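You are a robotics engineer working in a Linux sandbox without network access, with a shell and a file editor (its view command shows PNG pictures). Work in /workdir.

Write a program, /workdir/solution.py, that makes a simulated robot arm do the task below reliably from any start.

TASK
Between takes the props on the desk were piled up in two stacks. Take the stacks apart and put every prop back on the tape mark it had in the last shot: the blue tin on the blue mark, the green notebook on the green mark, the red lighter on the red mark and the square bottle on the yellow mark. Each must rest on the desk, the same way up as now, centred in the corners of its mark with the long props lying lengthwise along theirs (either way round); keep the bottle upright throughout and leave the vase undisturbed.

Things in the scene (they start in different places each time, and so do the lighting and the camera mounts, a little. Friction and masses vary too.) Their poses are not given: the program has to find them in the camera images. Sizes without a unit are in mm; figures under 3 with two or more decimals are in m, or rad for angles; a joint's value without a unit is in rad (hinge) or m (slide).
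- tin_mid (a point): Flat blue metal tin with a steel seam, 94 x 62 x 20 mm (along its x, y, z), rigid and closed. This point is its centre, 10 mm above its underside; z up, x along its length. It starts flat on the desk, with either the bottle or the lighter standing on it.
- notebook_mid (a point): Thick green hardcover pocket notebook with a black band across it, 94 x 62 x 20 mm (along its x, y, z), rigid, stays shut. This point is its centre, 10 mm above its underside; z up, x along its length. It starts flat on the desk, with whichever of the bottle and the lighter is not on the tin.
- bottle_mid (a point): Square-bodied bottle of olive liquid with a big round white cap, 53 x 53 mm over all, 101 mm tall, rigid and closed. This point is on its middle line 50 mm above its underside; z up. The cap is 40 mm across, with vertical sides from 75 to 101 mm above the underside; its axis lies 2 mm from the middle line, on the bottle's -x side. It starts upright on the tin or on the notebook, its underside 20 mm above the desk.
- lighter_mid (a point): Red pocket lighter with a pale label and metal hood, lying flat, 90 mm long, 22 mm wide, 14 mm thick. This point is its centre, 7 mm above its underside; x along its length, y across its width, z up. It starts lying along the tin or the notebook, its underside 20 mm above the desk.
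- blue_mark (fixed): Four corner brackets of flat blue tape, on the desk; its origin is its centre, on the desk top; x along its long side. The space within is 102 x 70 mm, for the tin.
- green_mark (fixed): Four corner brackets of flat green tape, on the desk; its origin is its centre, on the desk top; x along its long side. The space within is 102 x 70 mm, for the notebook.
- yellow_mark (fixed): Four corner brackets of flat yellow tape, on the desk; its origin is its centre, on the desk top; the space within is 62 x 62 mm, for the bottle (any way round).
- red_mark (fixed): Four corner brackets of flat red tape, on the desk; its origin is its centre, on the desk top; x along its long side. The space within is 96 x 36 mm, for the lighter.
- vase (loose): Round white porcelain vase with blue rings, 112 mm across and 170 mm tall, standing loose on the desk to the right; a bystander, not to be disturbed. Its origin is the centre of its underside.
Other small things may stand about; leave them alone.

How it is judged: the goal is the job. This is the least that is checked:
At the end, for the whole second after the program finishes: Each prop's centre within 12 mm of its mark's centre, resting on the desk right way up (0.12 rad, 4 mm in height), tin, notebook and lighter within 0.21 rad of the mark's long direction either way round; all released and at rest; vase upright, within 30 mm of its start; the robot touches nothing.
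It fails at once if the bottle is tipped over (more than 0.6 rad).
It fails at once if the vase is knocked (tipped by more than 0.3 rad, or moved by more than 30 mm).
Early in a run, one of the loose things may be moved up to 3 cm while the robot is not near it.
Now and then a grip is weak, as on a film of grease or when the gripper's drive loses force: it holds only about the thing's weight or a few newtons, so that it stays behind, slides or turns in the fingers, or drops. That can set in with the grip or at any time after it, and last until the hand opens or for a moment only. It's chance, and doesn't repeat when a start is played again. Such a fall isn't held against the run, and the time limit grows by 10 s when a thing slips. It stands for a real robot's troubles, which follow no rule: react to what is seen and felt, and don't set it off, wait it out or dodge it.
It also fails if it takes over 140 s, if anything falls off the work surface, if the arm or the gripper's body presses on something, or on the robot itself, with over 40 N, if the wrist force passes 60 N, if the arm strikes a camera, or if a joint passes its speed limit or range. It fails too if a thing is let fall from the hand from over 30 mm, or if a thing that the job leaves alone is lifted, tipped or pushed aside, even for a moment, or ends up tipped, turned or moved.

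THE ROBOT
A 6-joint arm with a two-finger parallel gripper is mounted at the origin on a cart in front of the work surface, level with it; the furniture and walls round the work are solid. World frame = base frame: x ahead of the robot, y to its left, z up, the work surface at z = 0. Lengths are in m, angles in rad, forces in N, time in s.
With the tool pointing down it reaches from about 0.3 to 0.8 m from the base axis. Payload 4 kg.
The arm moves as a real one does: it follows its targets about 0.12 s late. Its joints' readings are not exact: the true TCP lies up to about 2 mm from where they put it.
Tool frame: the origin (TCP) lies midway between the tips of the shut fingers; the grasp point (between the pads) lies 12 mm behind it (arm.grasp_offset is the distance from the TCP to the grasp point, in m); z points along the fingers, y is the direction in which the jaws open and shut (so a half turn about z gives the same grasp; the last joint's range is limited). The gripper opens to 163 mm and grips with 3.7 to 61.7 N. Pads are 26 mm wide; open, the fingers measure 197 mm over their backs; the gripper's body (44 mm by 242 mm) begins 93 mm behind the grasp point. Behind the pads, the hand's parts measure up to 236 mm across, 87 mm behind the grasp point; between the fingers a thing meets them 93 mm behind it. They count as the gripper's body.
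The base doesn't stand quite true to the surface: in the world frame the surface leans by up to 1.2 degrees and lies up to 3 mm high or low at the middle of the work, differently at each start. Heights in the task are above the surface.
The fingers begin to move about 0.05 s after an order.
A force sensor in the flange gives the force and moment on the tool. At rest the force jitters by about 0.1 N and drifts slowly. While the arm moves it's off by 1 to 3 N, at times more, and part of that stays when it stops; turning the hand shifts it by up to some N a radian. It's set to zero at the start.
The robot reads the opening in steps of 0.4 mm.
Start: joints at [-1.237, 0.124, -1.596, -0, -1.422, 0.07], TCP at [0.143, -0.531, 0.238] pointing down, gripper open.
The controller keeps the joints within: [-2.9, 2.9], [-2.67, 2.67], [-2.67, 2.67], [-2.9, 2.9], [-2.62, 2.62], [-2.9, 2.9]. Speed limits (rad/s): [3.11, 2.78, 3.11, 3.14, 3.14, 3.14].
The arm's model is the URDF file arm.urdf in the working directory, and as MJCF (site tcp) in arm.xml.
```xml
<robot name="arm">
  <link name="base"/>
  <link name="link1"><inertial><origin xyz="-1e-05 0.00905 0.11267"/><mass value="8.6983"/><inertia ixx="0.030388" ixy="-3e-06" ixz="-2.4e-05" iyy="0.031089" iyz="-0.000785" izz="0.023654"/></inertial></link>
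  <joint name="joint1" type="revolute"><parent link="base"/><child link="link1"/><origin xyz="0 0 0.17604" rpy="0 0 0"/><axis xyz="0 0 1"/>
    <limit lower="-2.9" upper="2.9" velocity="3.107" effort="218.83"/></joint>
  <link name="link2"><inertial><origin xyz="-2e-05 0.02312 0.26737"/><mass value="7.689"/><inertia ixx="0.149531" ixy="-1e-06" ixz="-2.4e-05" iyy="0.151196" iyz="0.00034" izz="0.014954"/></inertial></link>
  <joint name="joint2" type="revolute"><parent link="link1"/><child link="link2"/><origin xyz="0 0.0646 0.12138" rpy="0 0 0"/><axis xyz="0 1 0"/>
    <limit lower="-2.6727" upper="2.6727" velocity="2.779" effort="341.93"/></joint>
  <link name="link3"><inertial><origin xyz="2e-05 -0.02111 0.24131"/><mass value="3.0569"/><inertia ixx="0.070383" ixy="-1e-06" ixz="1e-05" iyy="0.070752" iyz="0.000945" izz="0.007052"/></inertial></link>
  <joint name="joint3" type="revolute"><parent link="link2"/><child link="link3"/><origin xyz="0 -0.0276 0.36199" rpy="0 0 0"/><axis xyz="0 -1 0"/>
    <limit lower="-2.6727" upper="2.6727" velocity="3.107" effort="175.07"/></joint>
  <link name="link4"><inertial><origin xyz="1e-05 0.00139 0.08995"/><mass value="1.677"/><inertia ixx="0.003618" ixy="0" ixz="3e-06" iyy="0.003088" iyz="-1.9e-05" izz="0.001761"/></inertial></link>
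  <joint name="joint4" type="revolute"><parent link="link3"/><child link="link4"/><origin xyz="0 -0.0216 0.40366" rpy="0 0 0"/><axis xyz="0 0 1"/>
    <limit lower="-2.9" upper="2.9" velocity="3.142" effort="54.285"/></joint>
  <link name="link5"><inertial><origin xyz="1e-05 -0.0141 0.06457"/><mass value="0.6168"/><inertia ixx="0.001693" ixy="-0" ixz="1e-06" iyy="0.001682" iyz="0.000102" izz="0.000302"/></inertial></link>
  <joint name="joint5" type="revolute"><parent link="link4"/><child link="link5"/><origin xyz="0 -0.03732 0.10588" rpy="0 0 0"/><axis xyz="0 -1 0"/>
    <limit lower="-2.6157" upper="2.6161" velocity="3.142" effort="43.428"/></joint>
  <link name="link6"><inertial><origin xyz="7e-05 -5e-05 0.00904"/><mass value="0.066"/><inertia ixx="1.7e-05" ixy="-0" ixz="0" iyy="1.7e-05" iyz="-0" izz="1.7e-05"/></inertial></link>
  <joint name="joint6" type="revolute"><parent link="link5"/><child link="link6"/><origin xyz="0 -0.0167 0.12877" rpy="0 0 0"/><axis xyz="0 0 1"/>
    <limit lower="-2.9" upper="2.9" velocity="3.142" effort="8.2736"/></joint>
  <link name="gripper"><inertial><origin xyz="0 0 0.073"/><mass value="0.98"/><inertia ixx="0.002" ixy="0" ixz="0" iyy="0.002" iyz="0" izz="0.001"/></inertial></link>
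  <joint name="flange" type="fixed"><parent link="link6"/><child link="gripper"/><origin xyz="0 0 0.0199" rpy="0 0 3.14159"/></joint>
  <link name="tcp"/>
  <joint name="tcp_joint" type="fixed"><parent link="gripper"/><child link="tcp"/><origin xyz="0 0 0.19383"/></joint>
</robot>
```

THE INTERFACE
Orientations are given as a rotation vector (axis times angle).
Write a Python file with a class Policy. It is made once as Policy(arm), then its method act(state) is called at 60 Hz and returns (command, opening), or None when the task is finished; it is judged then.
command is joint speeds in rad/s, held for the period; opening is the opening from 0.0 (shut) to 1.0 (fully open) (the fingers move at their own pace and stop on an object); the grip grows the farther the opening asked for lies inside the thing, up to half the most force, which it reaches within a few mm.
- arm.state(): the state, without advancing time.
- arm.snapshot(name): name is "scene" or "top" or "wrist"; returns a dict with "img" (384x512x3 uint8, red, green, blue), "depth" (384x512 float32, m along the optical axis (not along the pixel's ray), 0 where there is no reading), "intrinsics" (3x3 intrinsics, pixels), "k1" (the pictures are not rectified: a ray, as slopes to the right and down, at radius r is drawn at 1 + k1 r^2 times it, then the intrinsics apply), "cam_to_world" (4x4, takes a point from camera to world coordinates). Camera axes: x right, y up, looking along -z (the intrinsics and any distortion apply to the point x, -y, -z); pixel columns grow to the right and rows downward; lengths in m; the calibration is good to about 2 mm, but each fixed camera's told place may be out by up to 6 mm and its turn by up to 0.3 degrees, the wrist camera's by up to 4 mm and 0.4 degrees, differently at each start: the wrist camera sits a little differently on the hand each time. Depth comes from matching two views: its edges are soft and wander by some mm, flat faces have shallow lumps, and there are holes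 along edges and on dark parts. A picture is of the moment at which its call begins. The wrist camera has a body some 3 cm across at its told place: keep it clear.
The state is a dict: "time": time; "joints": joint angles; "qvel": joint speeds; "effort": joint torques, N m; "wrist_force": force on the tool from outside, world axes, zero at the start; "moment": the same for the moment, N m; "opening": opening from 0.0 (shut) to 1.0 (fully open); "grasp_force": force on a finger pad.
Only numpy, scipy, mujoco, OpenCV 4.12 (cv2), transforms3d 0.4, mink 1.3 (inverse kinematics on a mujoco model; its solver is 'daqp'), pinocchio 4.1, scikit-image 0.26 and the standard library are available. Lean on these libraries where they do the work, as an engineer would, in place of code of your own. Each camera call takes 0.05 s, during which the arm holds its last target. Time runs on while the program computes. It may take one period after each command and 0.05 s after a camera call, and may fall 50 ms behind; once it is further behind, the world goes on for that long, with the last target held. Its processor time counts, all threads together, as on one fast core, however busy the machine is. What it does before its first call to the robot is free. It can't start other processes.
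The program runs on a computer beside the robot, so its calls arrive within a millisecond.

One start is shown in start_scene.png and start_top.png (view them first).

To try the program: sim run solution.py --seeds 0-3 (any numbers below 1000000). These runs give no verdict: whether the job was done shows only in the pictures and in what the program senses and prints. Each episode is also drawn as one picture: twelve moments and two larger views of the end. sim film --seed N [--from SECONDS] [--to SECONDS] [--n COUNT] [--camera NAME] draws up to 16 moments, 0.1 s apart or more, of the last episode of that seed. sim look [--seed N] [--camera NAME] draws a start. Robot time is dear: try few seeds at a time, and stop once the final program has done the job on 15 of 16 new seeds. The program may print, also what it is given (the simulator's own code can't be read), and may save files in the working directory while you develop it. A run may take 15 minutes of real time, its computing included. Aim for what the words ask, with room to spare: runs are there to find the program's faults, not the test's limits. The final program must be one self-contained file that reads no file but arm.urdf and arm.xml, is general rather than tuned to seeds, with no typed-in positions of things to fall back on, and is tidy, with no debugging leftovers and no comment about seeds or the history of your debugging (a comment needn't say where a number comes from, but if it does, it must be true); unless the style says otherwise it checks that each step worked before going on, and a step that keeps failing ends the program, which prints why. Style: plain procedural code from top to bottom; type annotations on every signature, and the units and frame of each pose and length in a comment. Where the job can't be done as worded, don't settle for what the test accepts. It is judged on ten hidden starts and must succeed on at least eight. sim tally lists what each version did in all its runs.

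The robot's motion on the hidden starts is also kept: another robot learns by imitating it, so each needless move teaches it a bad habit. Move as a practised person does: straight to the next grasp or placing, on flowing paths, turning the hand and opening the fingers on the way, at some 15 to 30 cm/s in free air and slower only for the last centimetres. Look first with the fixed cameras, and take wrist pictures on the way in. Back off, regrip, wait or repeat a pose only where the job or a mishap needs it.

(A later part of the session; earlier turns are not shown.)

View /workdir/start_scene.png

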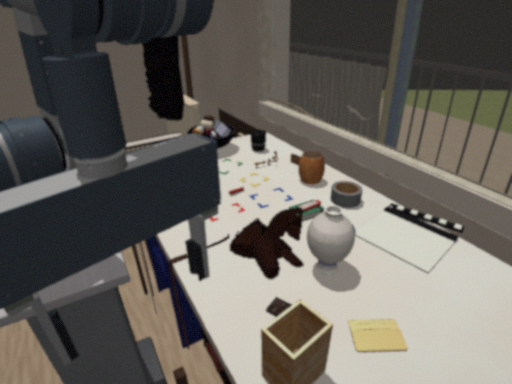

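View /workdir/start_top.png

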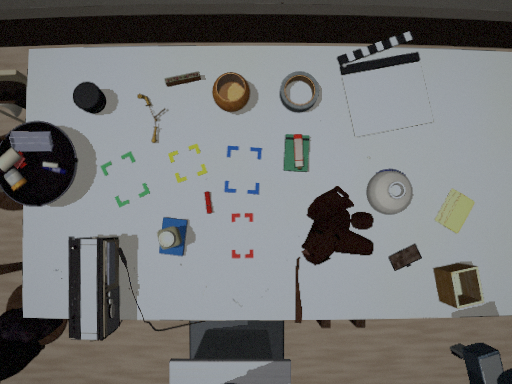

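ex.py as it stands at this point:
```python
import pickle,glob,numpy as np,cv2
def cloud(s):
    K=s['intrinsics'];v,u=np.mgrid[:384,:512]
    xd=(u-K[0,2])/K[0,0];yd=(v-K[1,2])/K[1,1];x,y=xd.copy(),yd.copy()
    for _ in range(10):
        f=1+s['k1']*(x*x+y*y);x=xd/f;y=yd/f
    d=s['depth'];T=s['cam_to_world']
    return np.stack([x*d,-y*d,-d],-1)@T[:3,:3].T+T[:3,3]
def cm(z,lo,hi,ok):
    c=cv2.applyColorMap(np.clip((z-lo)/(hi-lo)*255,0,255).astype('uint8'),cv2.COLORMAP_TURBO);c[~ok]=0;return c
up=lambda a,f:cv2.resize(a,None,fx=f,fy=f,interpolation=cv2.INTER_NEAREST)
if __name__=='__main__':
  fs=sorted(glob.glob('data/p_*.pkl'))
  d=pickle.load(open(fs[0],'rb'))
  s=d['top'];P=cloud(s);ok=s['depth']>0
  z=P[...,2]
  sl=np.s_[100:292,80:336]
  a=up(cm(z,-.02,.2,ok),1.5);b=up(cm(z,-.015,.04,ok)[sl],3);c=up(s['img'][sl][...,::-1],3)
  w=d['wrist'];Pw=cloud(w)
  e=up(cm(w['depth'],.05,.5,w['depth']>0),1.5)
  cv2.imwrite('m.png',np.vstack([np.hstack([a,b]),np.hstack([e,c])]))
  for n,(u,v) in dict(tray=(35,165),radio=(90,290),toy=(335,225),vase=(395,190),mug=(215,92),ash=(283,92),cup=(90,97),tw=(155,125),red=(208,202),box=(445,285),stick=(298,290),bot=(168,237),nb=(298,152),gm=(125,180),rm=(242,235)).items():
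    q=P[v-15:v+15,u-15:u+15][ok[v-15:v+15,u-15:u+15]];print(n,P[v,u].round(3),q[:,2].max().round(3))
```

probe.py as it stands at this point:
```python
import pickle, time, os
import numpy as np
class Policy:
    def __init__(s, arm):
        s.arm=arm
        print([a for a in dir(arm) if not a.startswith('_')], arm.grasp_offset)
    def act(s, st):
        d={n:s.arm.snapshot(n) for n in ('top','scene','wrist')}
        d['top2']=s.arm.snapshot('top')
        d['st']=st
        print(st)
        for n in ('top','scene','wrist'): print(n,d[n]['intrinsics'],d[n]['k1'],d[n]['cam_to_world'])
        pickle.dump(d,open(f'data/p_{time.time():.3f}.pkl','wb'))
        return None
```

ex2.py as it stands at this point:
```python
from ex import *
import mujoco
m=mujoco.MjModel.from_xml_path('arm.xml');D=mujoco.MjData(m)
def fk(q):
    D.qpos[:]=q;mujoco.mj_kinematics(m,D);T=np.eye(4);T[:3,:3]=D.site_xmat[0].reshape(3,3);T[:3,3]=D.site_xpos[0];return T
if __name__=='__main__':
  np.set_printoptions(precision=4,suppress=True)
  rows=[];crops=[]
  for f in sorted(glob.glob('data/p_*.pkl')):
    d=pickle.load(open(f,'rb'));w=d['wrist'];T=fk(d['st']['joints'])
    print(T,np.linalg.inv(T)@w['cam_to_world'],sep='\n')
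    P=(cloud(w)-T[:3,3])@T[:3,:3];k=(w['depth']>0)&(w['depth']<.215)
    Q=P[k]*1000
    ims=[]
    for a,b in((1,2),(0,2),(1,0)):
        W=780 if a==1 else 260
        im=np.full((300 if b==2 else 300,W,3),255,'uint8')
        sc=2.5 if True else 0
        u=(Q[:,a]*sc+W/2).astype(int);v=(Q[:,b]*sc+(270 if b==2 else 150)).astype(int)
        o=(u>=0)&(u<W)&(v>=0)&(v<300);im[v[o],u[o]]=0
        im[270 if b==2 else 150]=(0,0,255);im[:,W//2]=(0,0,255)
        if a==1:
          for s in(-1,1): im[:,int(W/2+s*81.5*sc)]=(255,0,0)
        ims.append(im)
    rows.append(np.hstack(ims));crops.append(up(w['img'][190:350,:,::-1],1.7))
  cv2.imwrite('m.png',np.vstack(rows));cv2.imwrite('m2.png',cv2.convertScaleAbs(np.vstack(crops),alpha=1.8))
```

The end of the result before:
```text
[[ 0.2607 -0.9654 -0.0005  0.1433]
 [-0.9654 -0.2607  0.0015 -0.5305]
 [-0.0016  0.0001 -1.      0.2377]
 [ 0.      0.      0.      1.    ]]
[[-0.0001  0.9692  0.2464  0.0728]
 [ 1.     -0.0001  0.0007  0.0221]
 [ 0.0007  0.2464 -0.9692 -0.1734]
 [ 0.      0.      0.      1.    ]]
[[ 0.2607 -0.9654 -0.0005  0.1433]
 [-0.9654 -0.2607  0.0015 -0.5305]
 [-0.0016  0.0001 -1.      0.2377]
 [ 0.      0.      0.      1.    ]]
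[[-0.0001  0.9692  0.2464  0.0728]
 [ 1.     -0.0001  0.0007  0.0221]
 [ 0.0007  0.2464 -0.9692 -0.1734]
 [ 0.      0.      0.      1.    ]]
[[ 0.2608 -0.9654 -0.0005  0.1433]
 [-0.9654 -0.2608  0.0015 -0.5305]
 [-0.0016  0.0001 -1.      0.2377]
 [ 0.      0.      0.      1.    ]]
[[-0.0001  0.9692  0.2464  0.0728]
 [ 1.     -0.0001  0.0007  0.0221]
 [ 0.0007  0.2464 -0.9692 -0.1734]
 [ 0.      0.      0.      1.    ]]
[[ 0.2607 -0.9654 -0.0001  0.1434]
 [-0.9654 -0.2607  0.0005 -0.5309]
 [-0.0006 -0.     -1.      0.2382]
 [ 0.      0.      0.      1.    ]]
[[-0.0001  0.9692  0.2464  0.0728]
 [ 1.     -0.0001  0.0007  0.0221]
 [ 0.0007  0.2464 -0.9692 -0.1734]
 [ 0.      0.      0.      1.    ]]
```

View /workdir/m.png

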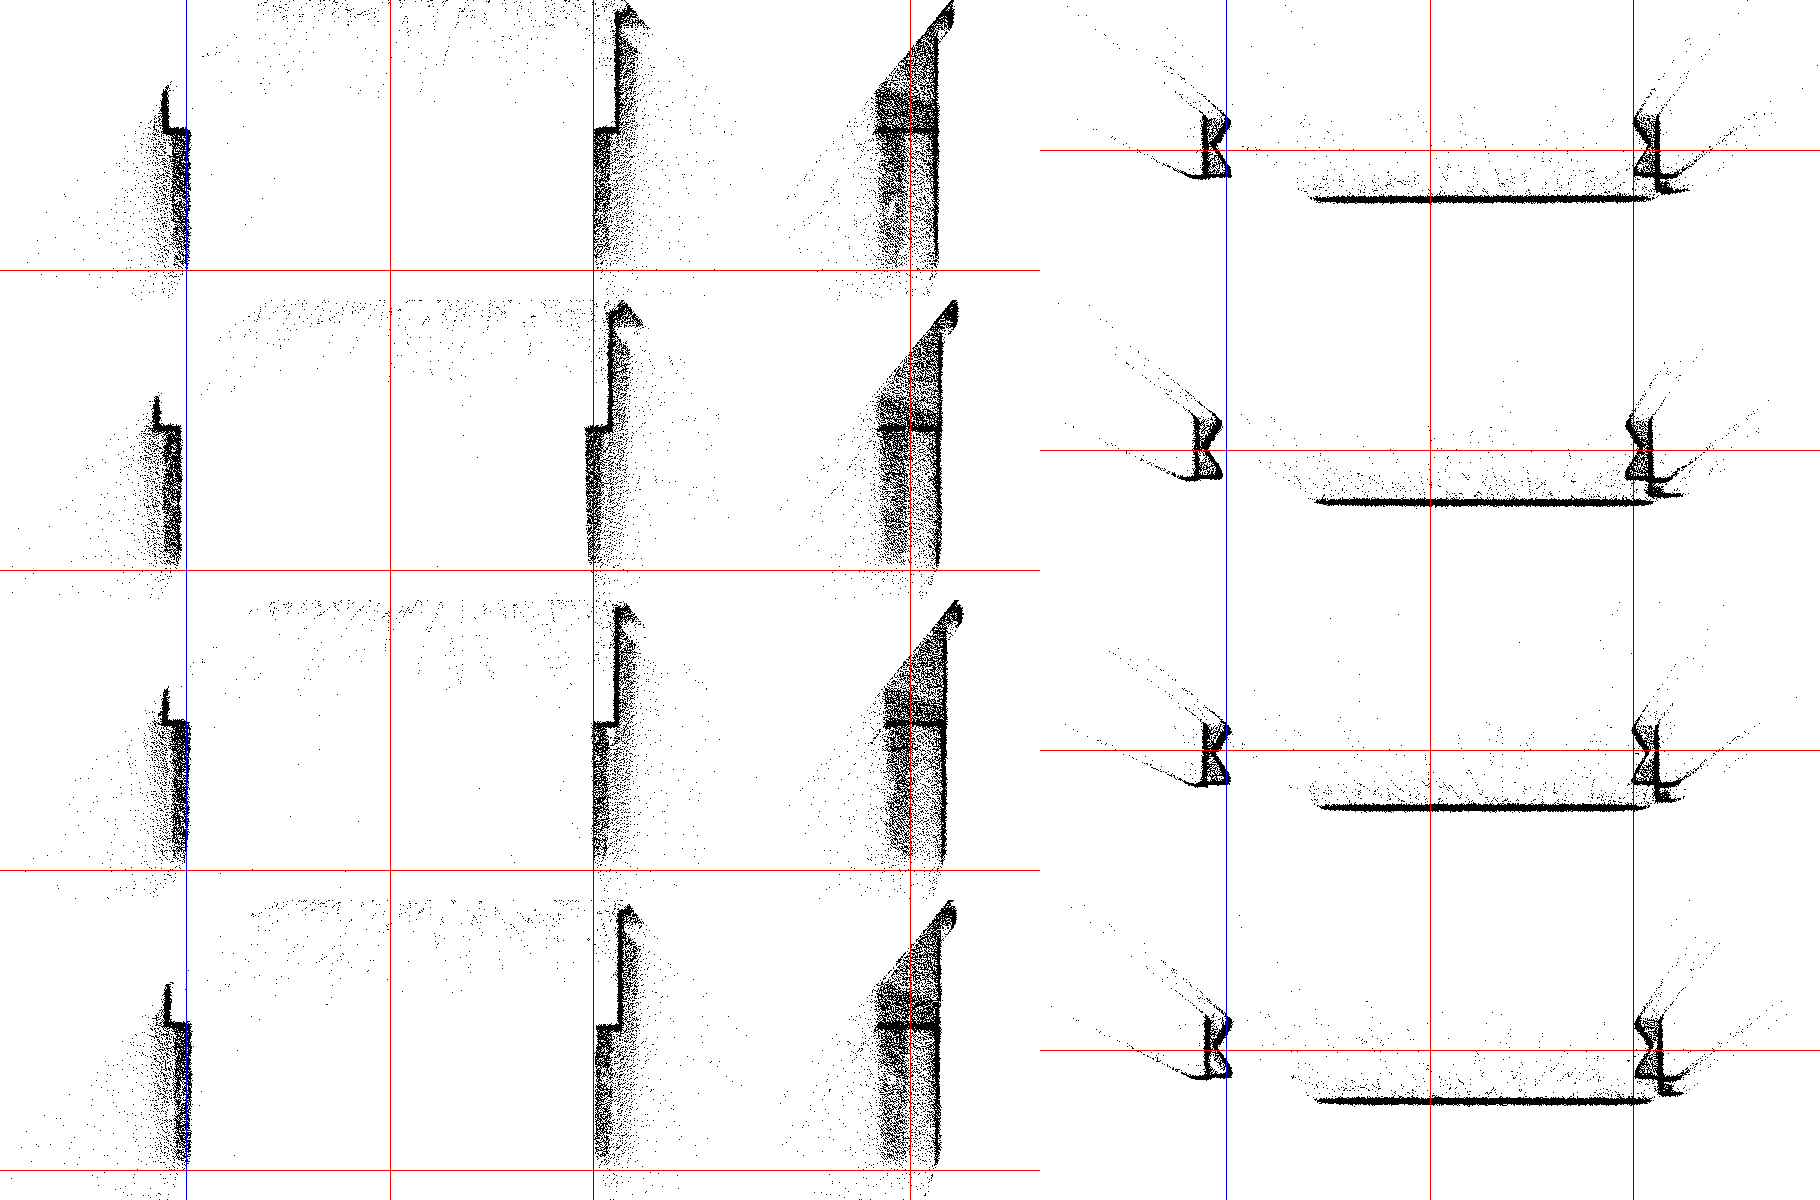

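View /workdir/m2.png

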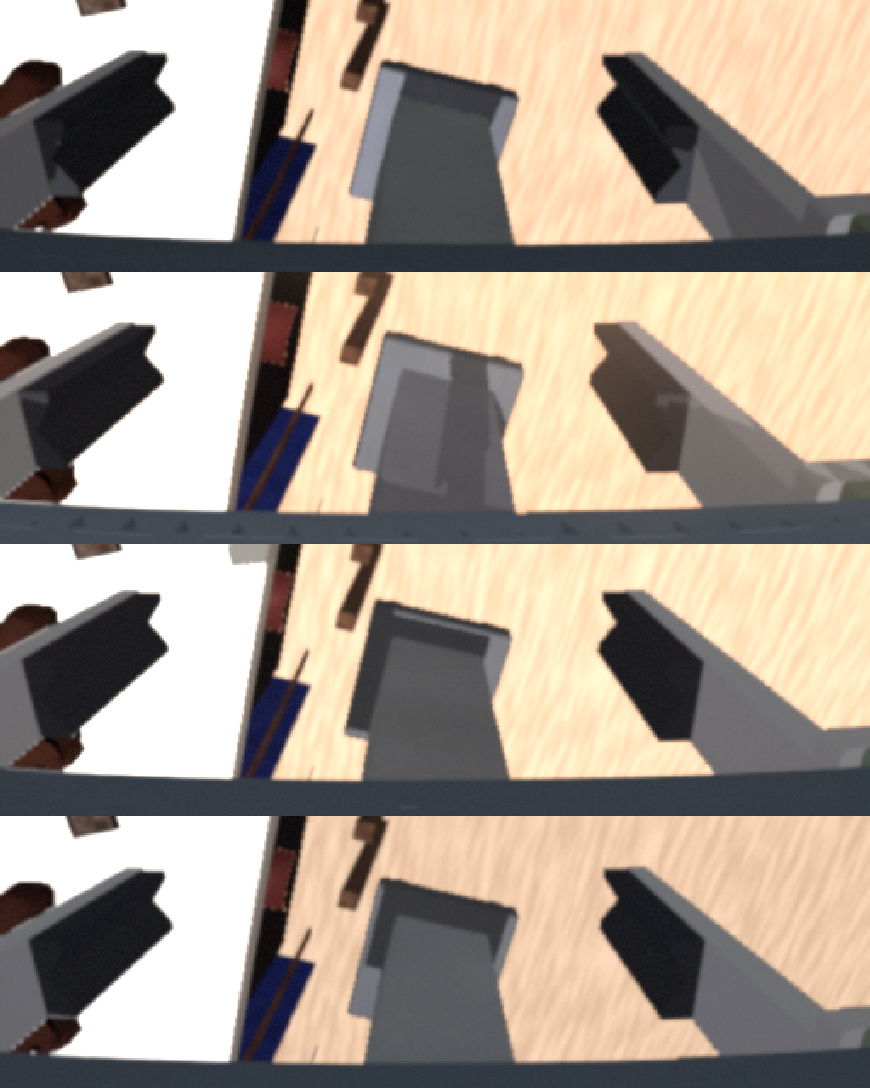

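```bash
cd /workdir; cat > ex3.py <<'E'
from ex import *
fs=sorted(glob.glob('data/p_*.pkl'))
ims=[pickle.load(open(f,'rb'))['top']['img'] for f in fs]+[cv2.imread(f'pics/look_{i}.png')[...,::-1] for i in (4,5,6)]
out=[]
for im in ims:
    im=im[115:285,85:341].astype('float32')
    w=np.median(im.reshape(-1,3),0);n=im/w
    r,g,b=n.transpose(2,0,1);s=n.sum(2)/3+.1
    sc=[(b-np.maximum(r,g))/s,(g-np.maximum(r,b))/s,(r-np.maximum(g,b))/s,(np.minimum(r,g)-b)/s]
    print(w,[round(float(np.sort(x.ravel())[-60]),2) for x in sc])
    out.append(np.hstack([im[...,::-1].astype('uint8')]+[cm(x,0,.8,x>-9) for x in sc]))
cv2.imwrite('m.png',up(np.vstack(out),1.3))
E
python ex3.py
cat > probe.py <<'E'
import pickle, time, numpy as np, mujoco, mink, cv2
from scipy.spatial.transform import Rotation as R
def cloud(s):
    K=s['intrinsics'];v,u=np.mgrid[:384,:512]
    xd=(u-K[0,2])/K[0,0];yd=(v-K[1,2])/K[1,1];x,y=xd.copy(),yd.copy()
    for _ in range(5):
        f=1+s['k1']*(x*x+y*y);x=xd/f;y=yd/f
    d=s['depth'];T=s['cam_to_world']
    return np.stack([x*d,-y*d,-d],-1)@T[:3,:3].T+T[:3,3]
class Policy:
    def __init__(s, arm):
        s.arm=arm; s.m=mujoco.MjModel.from_xml_path('arm.xml'); s.c=mink.Configuration(s.m)
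        s.t=mink.FrameTask('tcp','site',1,1); s.g=s.run(); s.log=[]; s.pics=[]
    def act(s,st):
        s.st=st; return next(s.g,None)
    def snap(s,n):
        st=s.arm.state(); p=s.arm.snapshot(n); p['st']=st; p['name']=n; s.pics.append(p); return p
    def go(s,b,op,snapat=None):
        a=s.p; T=max(np.linalg.norm((b-a)[:3])/.2,abs(b-a)[3]/1.,.6); n=int(T*60)
        for i in range(1,n+1):
            u=i/n;p=a+(b-a)*(10*u**3-15*u**4+6*u**5)
            if snapat and i==int(n*snapat): s.snap('wrist')
            Rm=R.from_euler('xz',[np.pi,p[3]]).as_matrix()
            s.t.set_target(mink.SE3.from_rotation_and_translation(mink.SO3.from_matrix(Rm),p[:3]))
            v=mink.solve_ik(s.c,[s.t],1/60,'daqp',1e-6); s.c.integrate_inplace(v,1/60)
            s.log.append((s.st,s.c.q.copy(),op)); yield v,op
        s.p=b
        for i in range(25):
            s.log.append((s.st,s.c.q.copy(),op)); yield np.zeros(6),op
    def run(s):
        s.c.update(s.st['joints']); T=s.c.get_transform_frame_to_world('tcp','site').as_matrix()
        s.p=np.r_[T[:3,3],np.arctan2(T[1,0],T[0,0])]
        top=s.snap('top'); s.snap('wrist'); P=cloud(top); n=top['img'].astype('float32'); n/=np.median(n[115:285,85:341].reshape(-1,3),0)
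        r,g,b=n.transpose(2,0,1); sm=n.mean(2)+.1
        ok=(top['depth']>0)&(P[...,0]>.35)&(P[...,0]<.8)&(abs(P[...,1]-.05)<.3)
        tg=[]
        for sc in ((b-np.maximum(r,g))/sm,(g-np.maximum(r,b))/sm):
            k=cv2.blur(((sc>.12)&ok).astype('float32'),(21,21)); v,u=np.unravel_index(k.argmax(),k.shape)
            tg.append(np.median(P[v-6:v+6,u-6:u+6].reshape(-1,3),0))
        tg.sort(key=lambda t:t[1])
        yield from s.go(np.r_[tg[0][:2],.24,-1.57],.6,.5); s.snap('wrist')
        for t in tg:
            for yaw in (0.,):
                yield from s.go(np.r_[t[:2],.24,yaw],.6); s.snap('wrist')
                yield from s.go(np.r_[t[:2],.15,yaw],.6,.5); s.snap('wrist'); s.snap('top')
                yield from s.go(np.r_[t[:2],.24,yaw],.6)
        pickle.dump((s.pics,s.log),open(f'data/h_{time.time():.3f}.pkl','wb'))
E
sim run probe.py --seeds 5-6
```

View /workdir/m.png

```text
[172. 171. 166.] [0.62, 0.46, 1.31, 0.73]
[163. 160. 151.] [0.65, 0.62, 1.34, 0.72]
[161. 161. 159.] [0.6, 0.49, 1.29, 0.54]
[166. 166. 162.] [0.64, 0.54, 1.29, 0.67]
[164. 167. 170.] [0.57, 0.56, 1.33, 0.75]
[159. 162. 167.] [0.6, 0.52, 1.37, 0.67]
[148. 148. 151.] [0.48, 0.43, 0.79, 0.62]
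seed 5: ran (12.97 s)
  peaks (forces smoothed over 0.04 s; joint_speed as a share of its limit): {'wrist_N': 1.69, 'joint_speed': 0.58}
seed 6: ran (13.39 s, 0.09 s of it while the program computed)
  peaks (forces smoothed over 0.04 s; joint_speed as a share of its limit): {'wrist_N': 1.68, 'joint_speed': 0.58}
seed 5 drawn, picture: /workdir/pics/film_6_5.png
seed 6 drawn, picture: /workdir/pics/film_6_6.png
2 run
```

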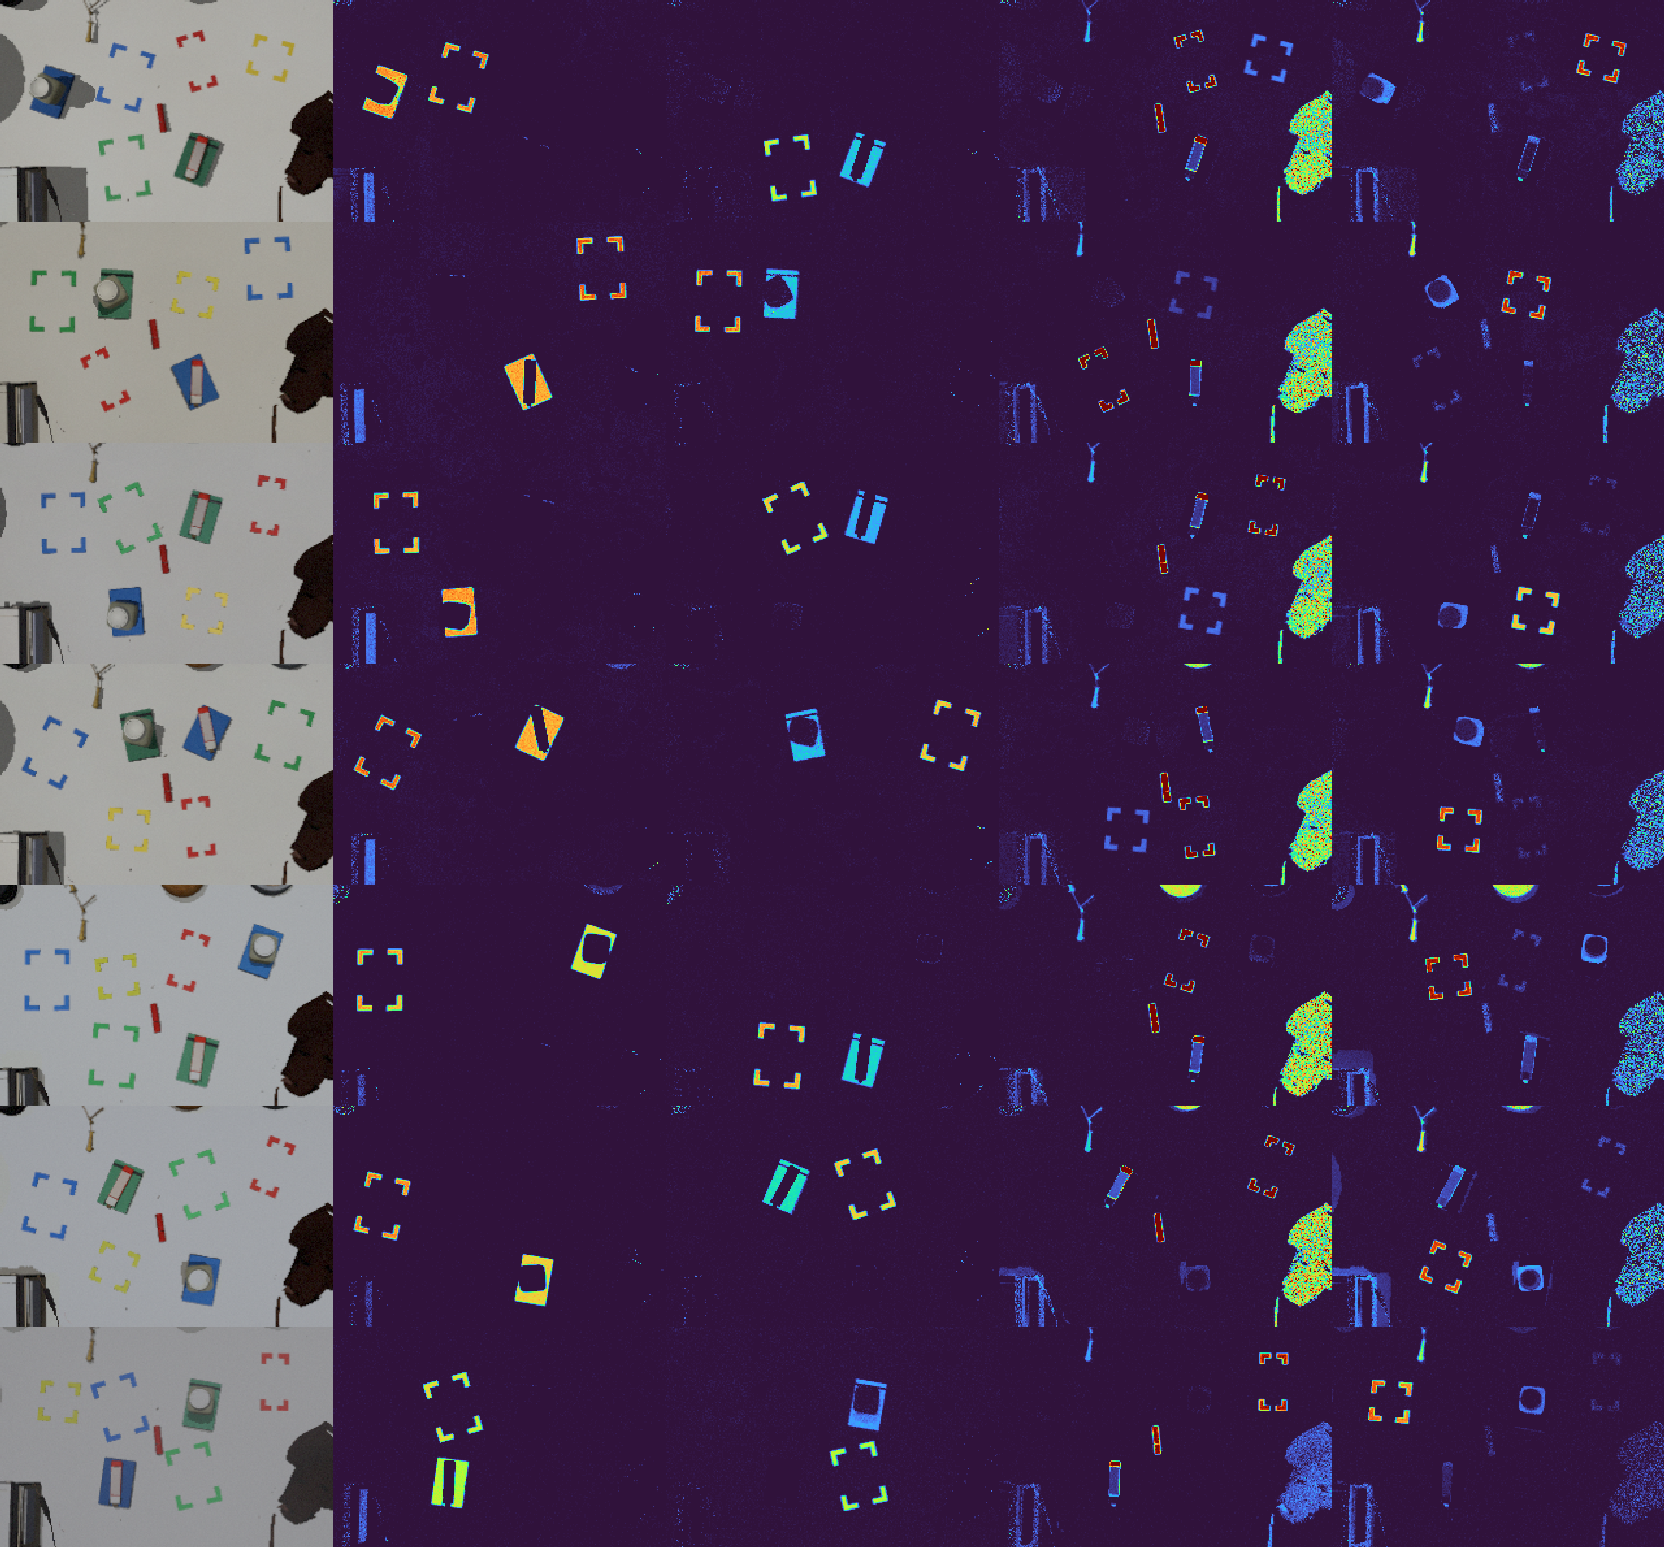

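```bash
cd /workdir; cat > ex4.py <<'E'
from ex2 import *
np.set_printoptions(precision=4,suppress=True,linewidth=150)
rows=[]
for f in sorted(glob.glob('data/h_*.pkl')):
    pics,log=pickle.load(open(f,'rb'))
    W=[p for p in pics if p['name']=='wrist']
    sel=[W[3],W[5],W[6],W[8]]
    rows.append(np.hstack([p['img'][...,::-1] for p in sel]))
    rows.append(np.hstack([cm(cloud(p)[...,2],-.01,.13,p['depth']>0) for p in sel]))
    for p in W: print(p['st']['time'],(np.linalg.inv(fk(p['st']['joints']))@p['cam_to_world'])[:3,3])
for st,q,op in log[:330:6]:
    print(round(st['time'],3),fk(q)[:3,3],(fk(st['joints'])[:3,3]-fk(q)[:3,3])*1000,st['wrist_force'].round(2),round(st['opening'],3))
for st,q,op in log[-30::6]:
    print(round(st['time'],3),fk(q)[:3,3],(fk(st['joints'])[:3,3]-fk(q)[:3,3])*1000,st['wrist_force'].round(2),round(st['opening'],3))
cv2.imwrite('m.png',np.vstack(rows))
E
python ex4.py
```

View /workdir/m.png

View /workdir/pics/film_6_5.png

```text
0.05 [ 0.0728  0.0221 -0.1734]
1.8 [ 0.0728  0.0221 -0.1734]
4.0 [ 0.0728  0.0221 -0.1734]
6.0333 [ 0.0728  0.0221 -0.1734]
6.3667 [ 0.0728  0.0221 -0.1734]
7.15 [ 0.0728  0.0221 -0.1734]
9.7667 [ 0.0728  0.0221 -0.1734]
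10.1 [ 0.0728  0.0221 -0.1734]
10.8833 [ 0.0728  0.0221 -0.1734]
0.05 [ 0.0728  0.0221 -0.1734]
1.55 [ 0.0728  0.0221 -0.1734]
3.5 [ 0.0728  0.0221 -0.1734]
5.5333 [ 0.0728  0.0221 -0.1734]
5.8667 [ 0.0728  0.0221 -0.1734]
6.65 [ 0.0728  0.0221 -0.1734]
9.4333 [ 0.0728  0.0221 -0.1734]
9.7667 [ 0.0728  0.0221 -0.1734]
10.55 [ 0.0728  0.0221 -0.1734]
0.0 [ 0.1433 -0.5305  0.2377] [-0.0005 -0.001  -0.    ] [0. 0. 0.] 1.0
0.2 [ 0.1434 -0.5302  0.2377] [-0.1688 -0.315   0.1832] [-0.01 -0.23  0.41] 0.974
0.3 [ 0.1443 -0.5286  0.2377] [-1.0261 -1.9237  0.984 ] [-0.18 -0.48 -0.24] 0.869
0.4 [ 0.1464 -0.5251  0.2377] [-2.9355 -5.1555  1.5531] [ 0.17 -0.66  0.17] 0.75
0.5 [ 0.15   -0.5188  0.2377] [-4.9891 -8.3085  1.0918] [ 0.09  0.13 -0.7 ] 0.636
0.6 [ 0.1554 -0.5095  0.2378] [ -6.9509 -11.7559   0.5785] [-0.67 -0.6  -0.67] 0.603
0.7 [ 0.1627 -0.4969  0.2378] [ -9.0264 -15.7102   0.5038] [ 0.33 -1.33  0.43] 0.601
0.8 [ 0.172  -0.4809  0.2379] [-11.261  -19.9115   0.6383] [ 0.13 -0.12 -0.79] 0.599
0.9 [ 0.1833 -0.4616  0.238 ] [-13.64   -24.1403   0.7521] [ 0.37 -1.3  -0.84] 0.599
1.0 [ 0.1963 -0.4391  0.2381] [-16.038  -28.343    0.8033] [-1.31 -0.12  2.1 ] 0.599
1.1 [ 0.211  -0.4138  0.2382] [-18.0898 -32.5255   0.8241] [-1.05 -1.73  2.35] 0.599
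1.2 [ 0.2272 -0.386   0.2383] [-19.5865 -36.603    0.8803] [-0.63  0.41  0.59] 0.599
1.3 [ 0.2444 -0.3562  0.2385] [-21.1431 -39.3247   0.9633] [0.15 0.91 0.14] 0.599
1.4 [ 0.2626 -0.325   0.2386] [-22.3077 -41.3678   1.0541] [ 1.07 -2.51 -0.31] 0.599
1.5 [ 0.2812 -0.2929  0.2388] [-23.0398 -42.688    1.155 ] [-1.04 -1.45 -0.06] 0.599
1.65 [ 0.3001 -0.2605  0.2389] [-16.3418 -30.7711   1.5255] [ 1.1   1.59 -0.73] 0.599
1.75 [ 0.3187 -0.2284  0.2391] [-21.6109 -40.4246   1.6096] [-1.05 -2.74  2.59] 0.599
1.85 [ 0.3369 -0.1971  0.2392] [-22.4579 -42.1082   1.0982] [ 1.92 -1.16 -1.17] 0.599
1.95 [ 0.3542 -0.1674  0.2393] [-21.5974 -40.2404   1.1331] [-0.17 -0.94  0.83] 0.599
2.05 [ 0.3703 -0.1396  0.2395] [-20.681  -37.2928   1.0173] [ 3.35 -0.89  1.41] 0.599
2.15 [ 0.385  -0.1143  0.2396] [-20.9085 -33.4428   0.0026] [0.56 0.15 1.28] 0.599
2.25 [ 0.3981 -0.0918  0.2397] [-19.7217 -29.6396  -0.0314] [-0.89 -0.75  0.6 ] 0.599
2.35 [ 0.4093 -0.0725  0.2398] [-17.2185 -25.681    0.0332] [-0.85  0.1   0.39] 0.599
2.45 [ 0.4186 -0.0565  0.2398] [-14.8025 -21.37    -0.079 ] [ 0.79 -1.23  1.05] 0.599
2.55 [ 0.426  -0.0439  0.2399] [-12.3122 -16.9267  -0.1719] [ 0.76 -0.6  -0.14] 0.599
2.65 [ 0.4314 -0.0346  0.2399] [ -9.8116 -12.5408  -0.2033] [ 1.34 -0.69  0.88] 0.599
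2.75 [ 0.435  -0.0283  0.24  ] [-7.3891 -8.4458 -0.1759] [ 0.71 -0.11 -0.36] 0.599
2.85 [ 0.4371 -0.0248  0.24  ] [-4.5259 -5.0717  0.2519] [1.05 0.22 0.05] 0.599
2.95 [ 0.438  -0.0232  0.24  ] [-2.0102 -2.5145  0.5661] [ 2.02 -0.16  0.14] 0.599
3.05 [ 0.4381 -0.0229  0.24  ] [-0.5871 -0.8874  0.5747] [ 1.18 -0.69 -0.43] 0.599
3.15 [ 0.4381 -0.0229  0.24  ] [-0.0738 -0.3298  0.6184] [ 0.71 -0.46 -0.26] 0.599
3.25 [ 0.4381 -0.0229  0.24  ] [ 0.1067 -0.2816  0.7772] [ 0.8  -0.56 -0.24] 0.599
3.35 [ 0.4381 -0.0229  0.24  ] [ 0.2587 -0.2413  0.8799] [ 0.69 -0.73 -0.17] 0.599
3.45 [ 0.4381 -0.0229  0.24  ] [ 0.3639 -0.1601  0.8532] [ 0.6  -1.07 -0.38] 0.599
3.6 [ 0.4381 -0.0229  0.24  ] [ 0.428  -0.0499  0.7593] [ 0.44 -0.73 -0.66] 0.599
3.7 [ 0.4381 -0.0229  0.24  ] [ 0.4538 -0.0075  0.7511] [ 0.78 -0.62 -0.61] 0.599
3.8 [ 0.4381 -0.0229  0.24  ] [0.4747 0.0151 0.762 ] [ 0.75 -1.57 -0.5 ] 0.599
3.9 [ 0.4381 -0.0229  0.24  ] [0.4838 0.0251 0.7687] [ 0.52 -0.1  -0.78] 0.599
4.0 [ 0.4381 -0.0229  0.24  ] [0.4848 0.0258 0.7684] [ 1.36 -0.71 -0.05] 0.599
4.1 [ 0.4381 -0.0229  0.24  ] [0.4847 0.0277 0.7698] [-0.25 -0.65  0.51] 0.599
4.2 [ 0.4381 -0.0229  0.24  ] [0.4848 0.0256 0.767 ] [-0.76 -1.2   0.27] 0.599
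4.3 [ 0.4381 -0.0229  0.24  ] [0.4845 0.0269 0.7684] [-2.06 -1.09  1.12] 0.599
4.4 [ 0.4381 -0.0229  0.24  ] [0.4836 0.0269 0.7656] [ 0.53 -1.44  0.89] 0.599
4.5 [ 0.4381 -0.0229  0.24  ] [0.4844 0.0271 0.7669] [-1.64 -1.27 -0.04] 0.599
4.6 [ 0.4381 -0.0229  0.24  ] [0.4843 0.0269 0.7661] [-1.12 -2.38 -0.16] 0.599
4.7 [ 0.4381 -0.0229  0.24  ] [0.4853 0.0264 0.7684] [-1.81 -2.87  0.09] 0.599
4.8 [ 0.4381 -0.0229  0.24  ] [0.4853 0.0255 0.7686] [-2.56 -3.16 -1.37] 0.599
4.9 [ 0.4381 -0.0229  0.24  ] [0.4831 0.0263 0.766 ] [-2.32 -2.64 -0.7 ] 0.599
5.0 [ 0.4381 -0.0229  0.24  ] [0.486  0.0261 0.7673] [-2.76 -3.19  0.19] 0.599
5.1 [ 0.4381 -0.0229  0.24  ] [0.4849 0.0272 0.7688] [-1.61 -2.41  0.1 ] 0.599
5.2 [ 0.4381 -0.0229  0.24  ] [0.4849 0.027  0.7684] [-2.1  -3.39  0.57] 0.599
5.3 [ 0.4381 -0.0229  0.24  ] [0.485  0.0267 0.7683] [-1.55 -3.57  0.29] 0.599
5.4 [ 0.4381 -0.0229  0.24  ] [0.4858 0.0283 0.7686] [-1.83 -3.68  0.02] 0.599
5.5 [ 0.4381 -0.0229  0.24  ] [0.4844 0.026  0.7657] [-1.47 -3.6   0.44] 0.599
5.65 [ 0.4381 -0.0229  0.2381] [0.486  0.027  2.7047] [-1.77 -3.65 -0.01] 0.599
11.167 [0.6276 0.1402 0.239 ] [  1.4867   0.8881 -16.7843] [-1.22 -2.83  0.08] 0.599
11.267 [0.6276 0.1402 0.24  ] [ 2.7154  1.2404 -0.9568] [-2.14 -2.59  0.87] 0.599
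11.367 [0.6276 0.1402 0.24  ] [1.7698 0.9705 2.0495] [-1.49 -3.24 -1.48] 0.599
11.467 [0.6276 0.1402 0.24  ] [1.0359 0.5787 2.0614] [-1.45 -2.81 -0.12] 0.599
11.567 [0.6276 0.1402 0.24  ] [0.8426 0.3328 2.0452] [-1.26 -3.   -0.64] 0.599
```

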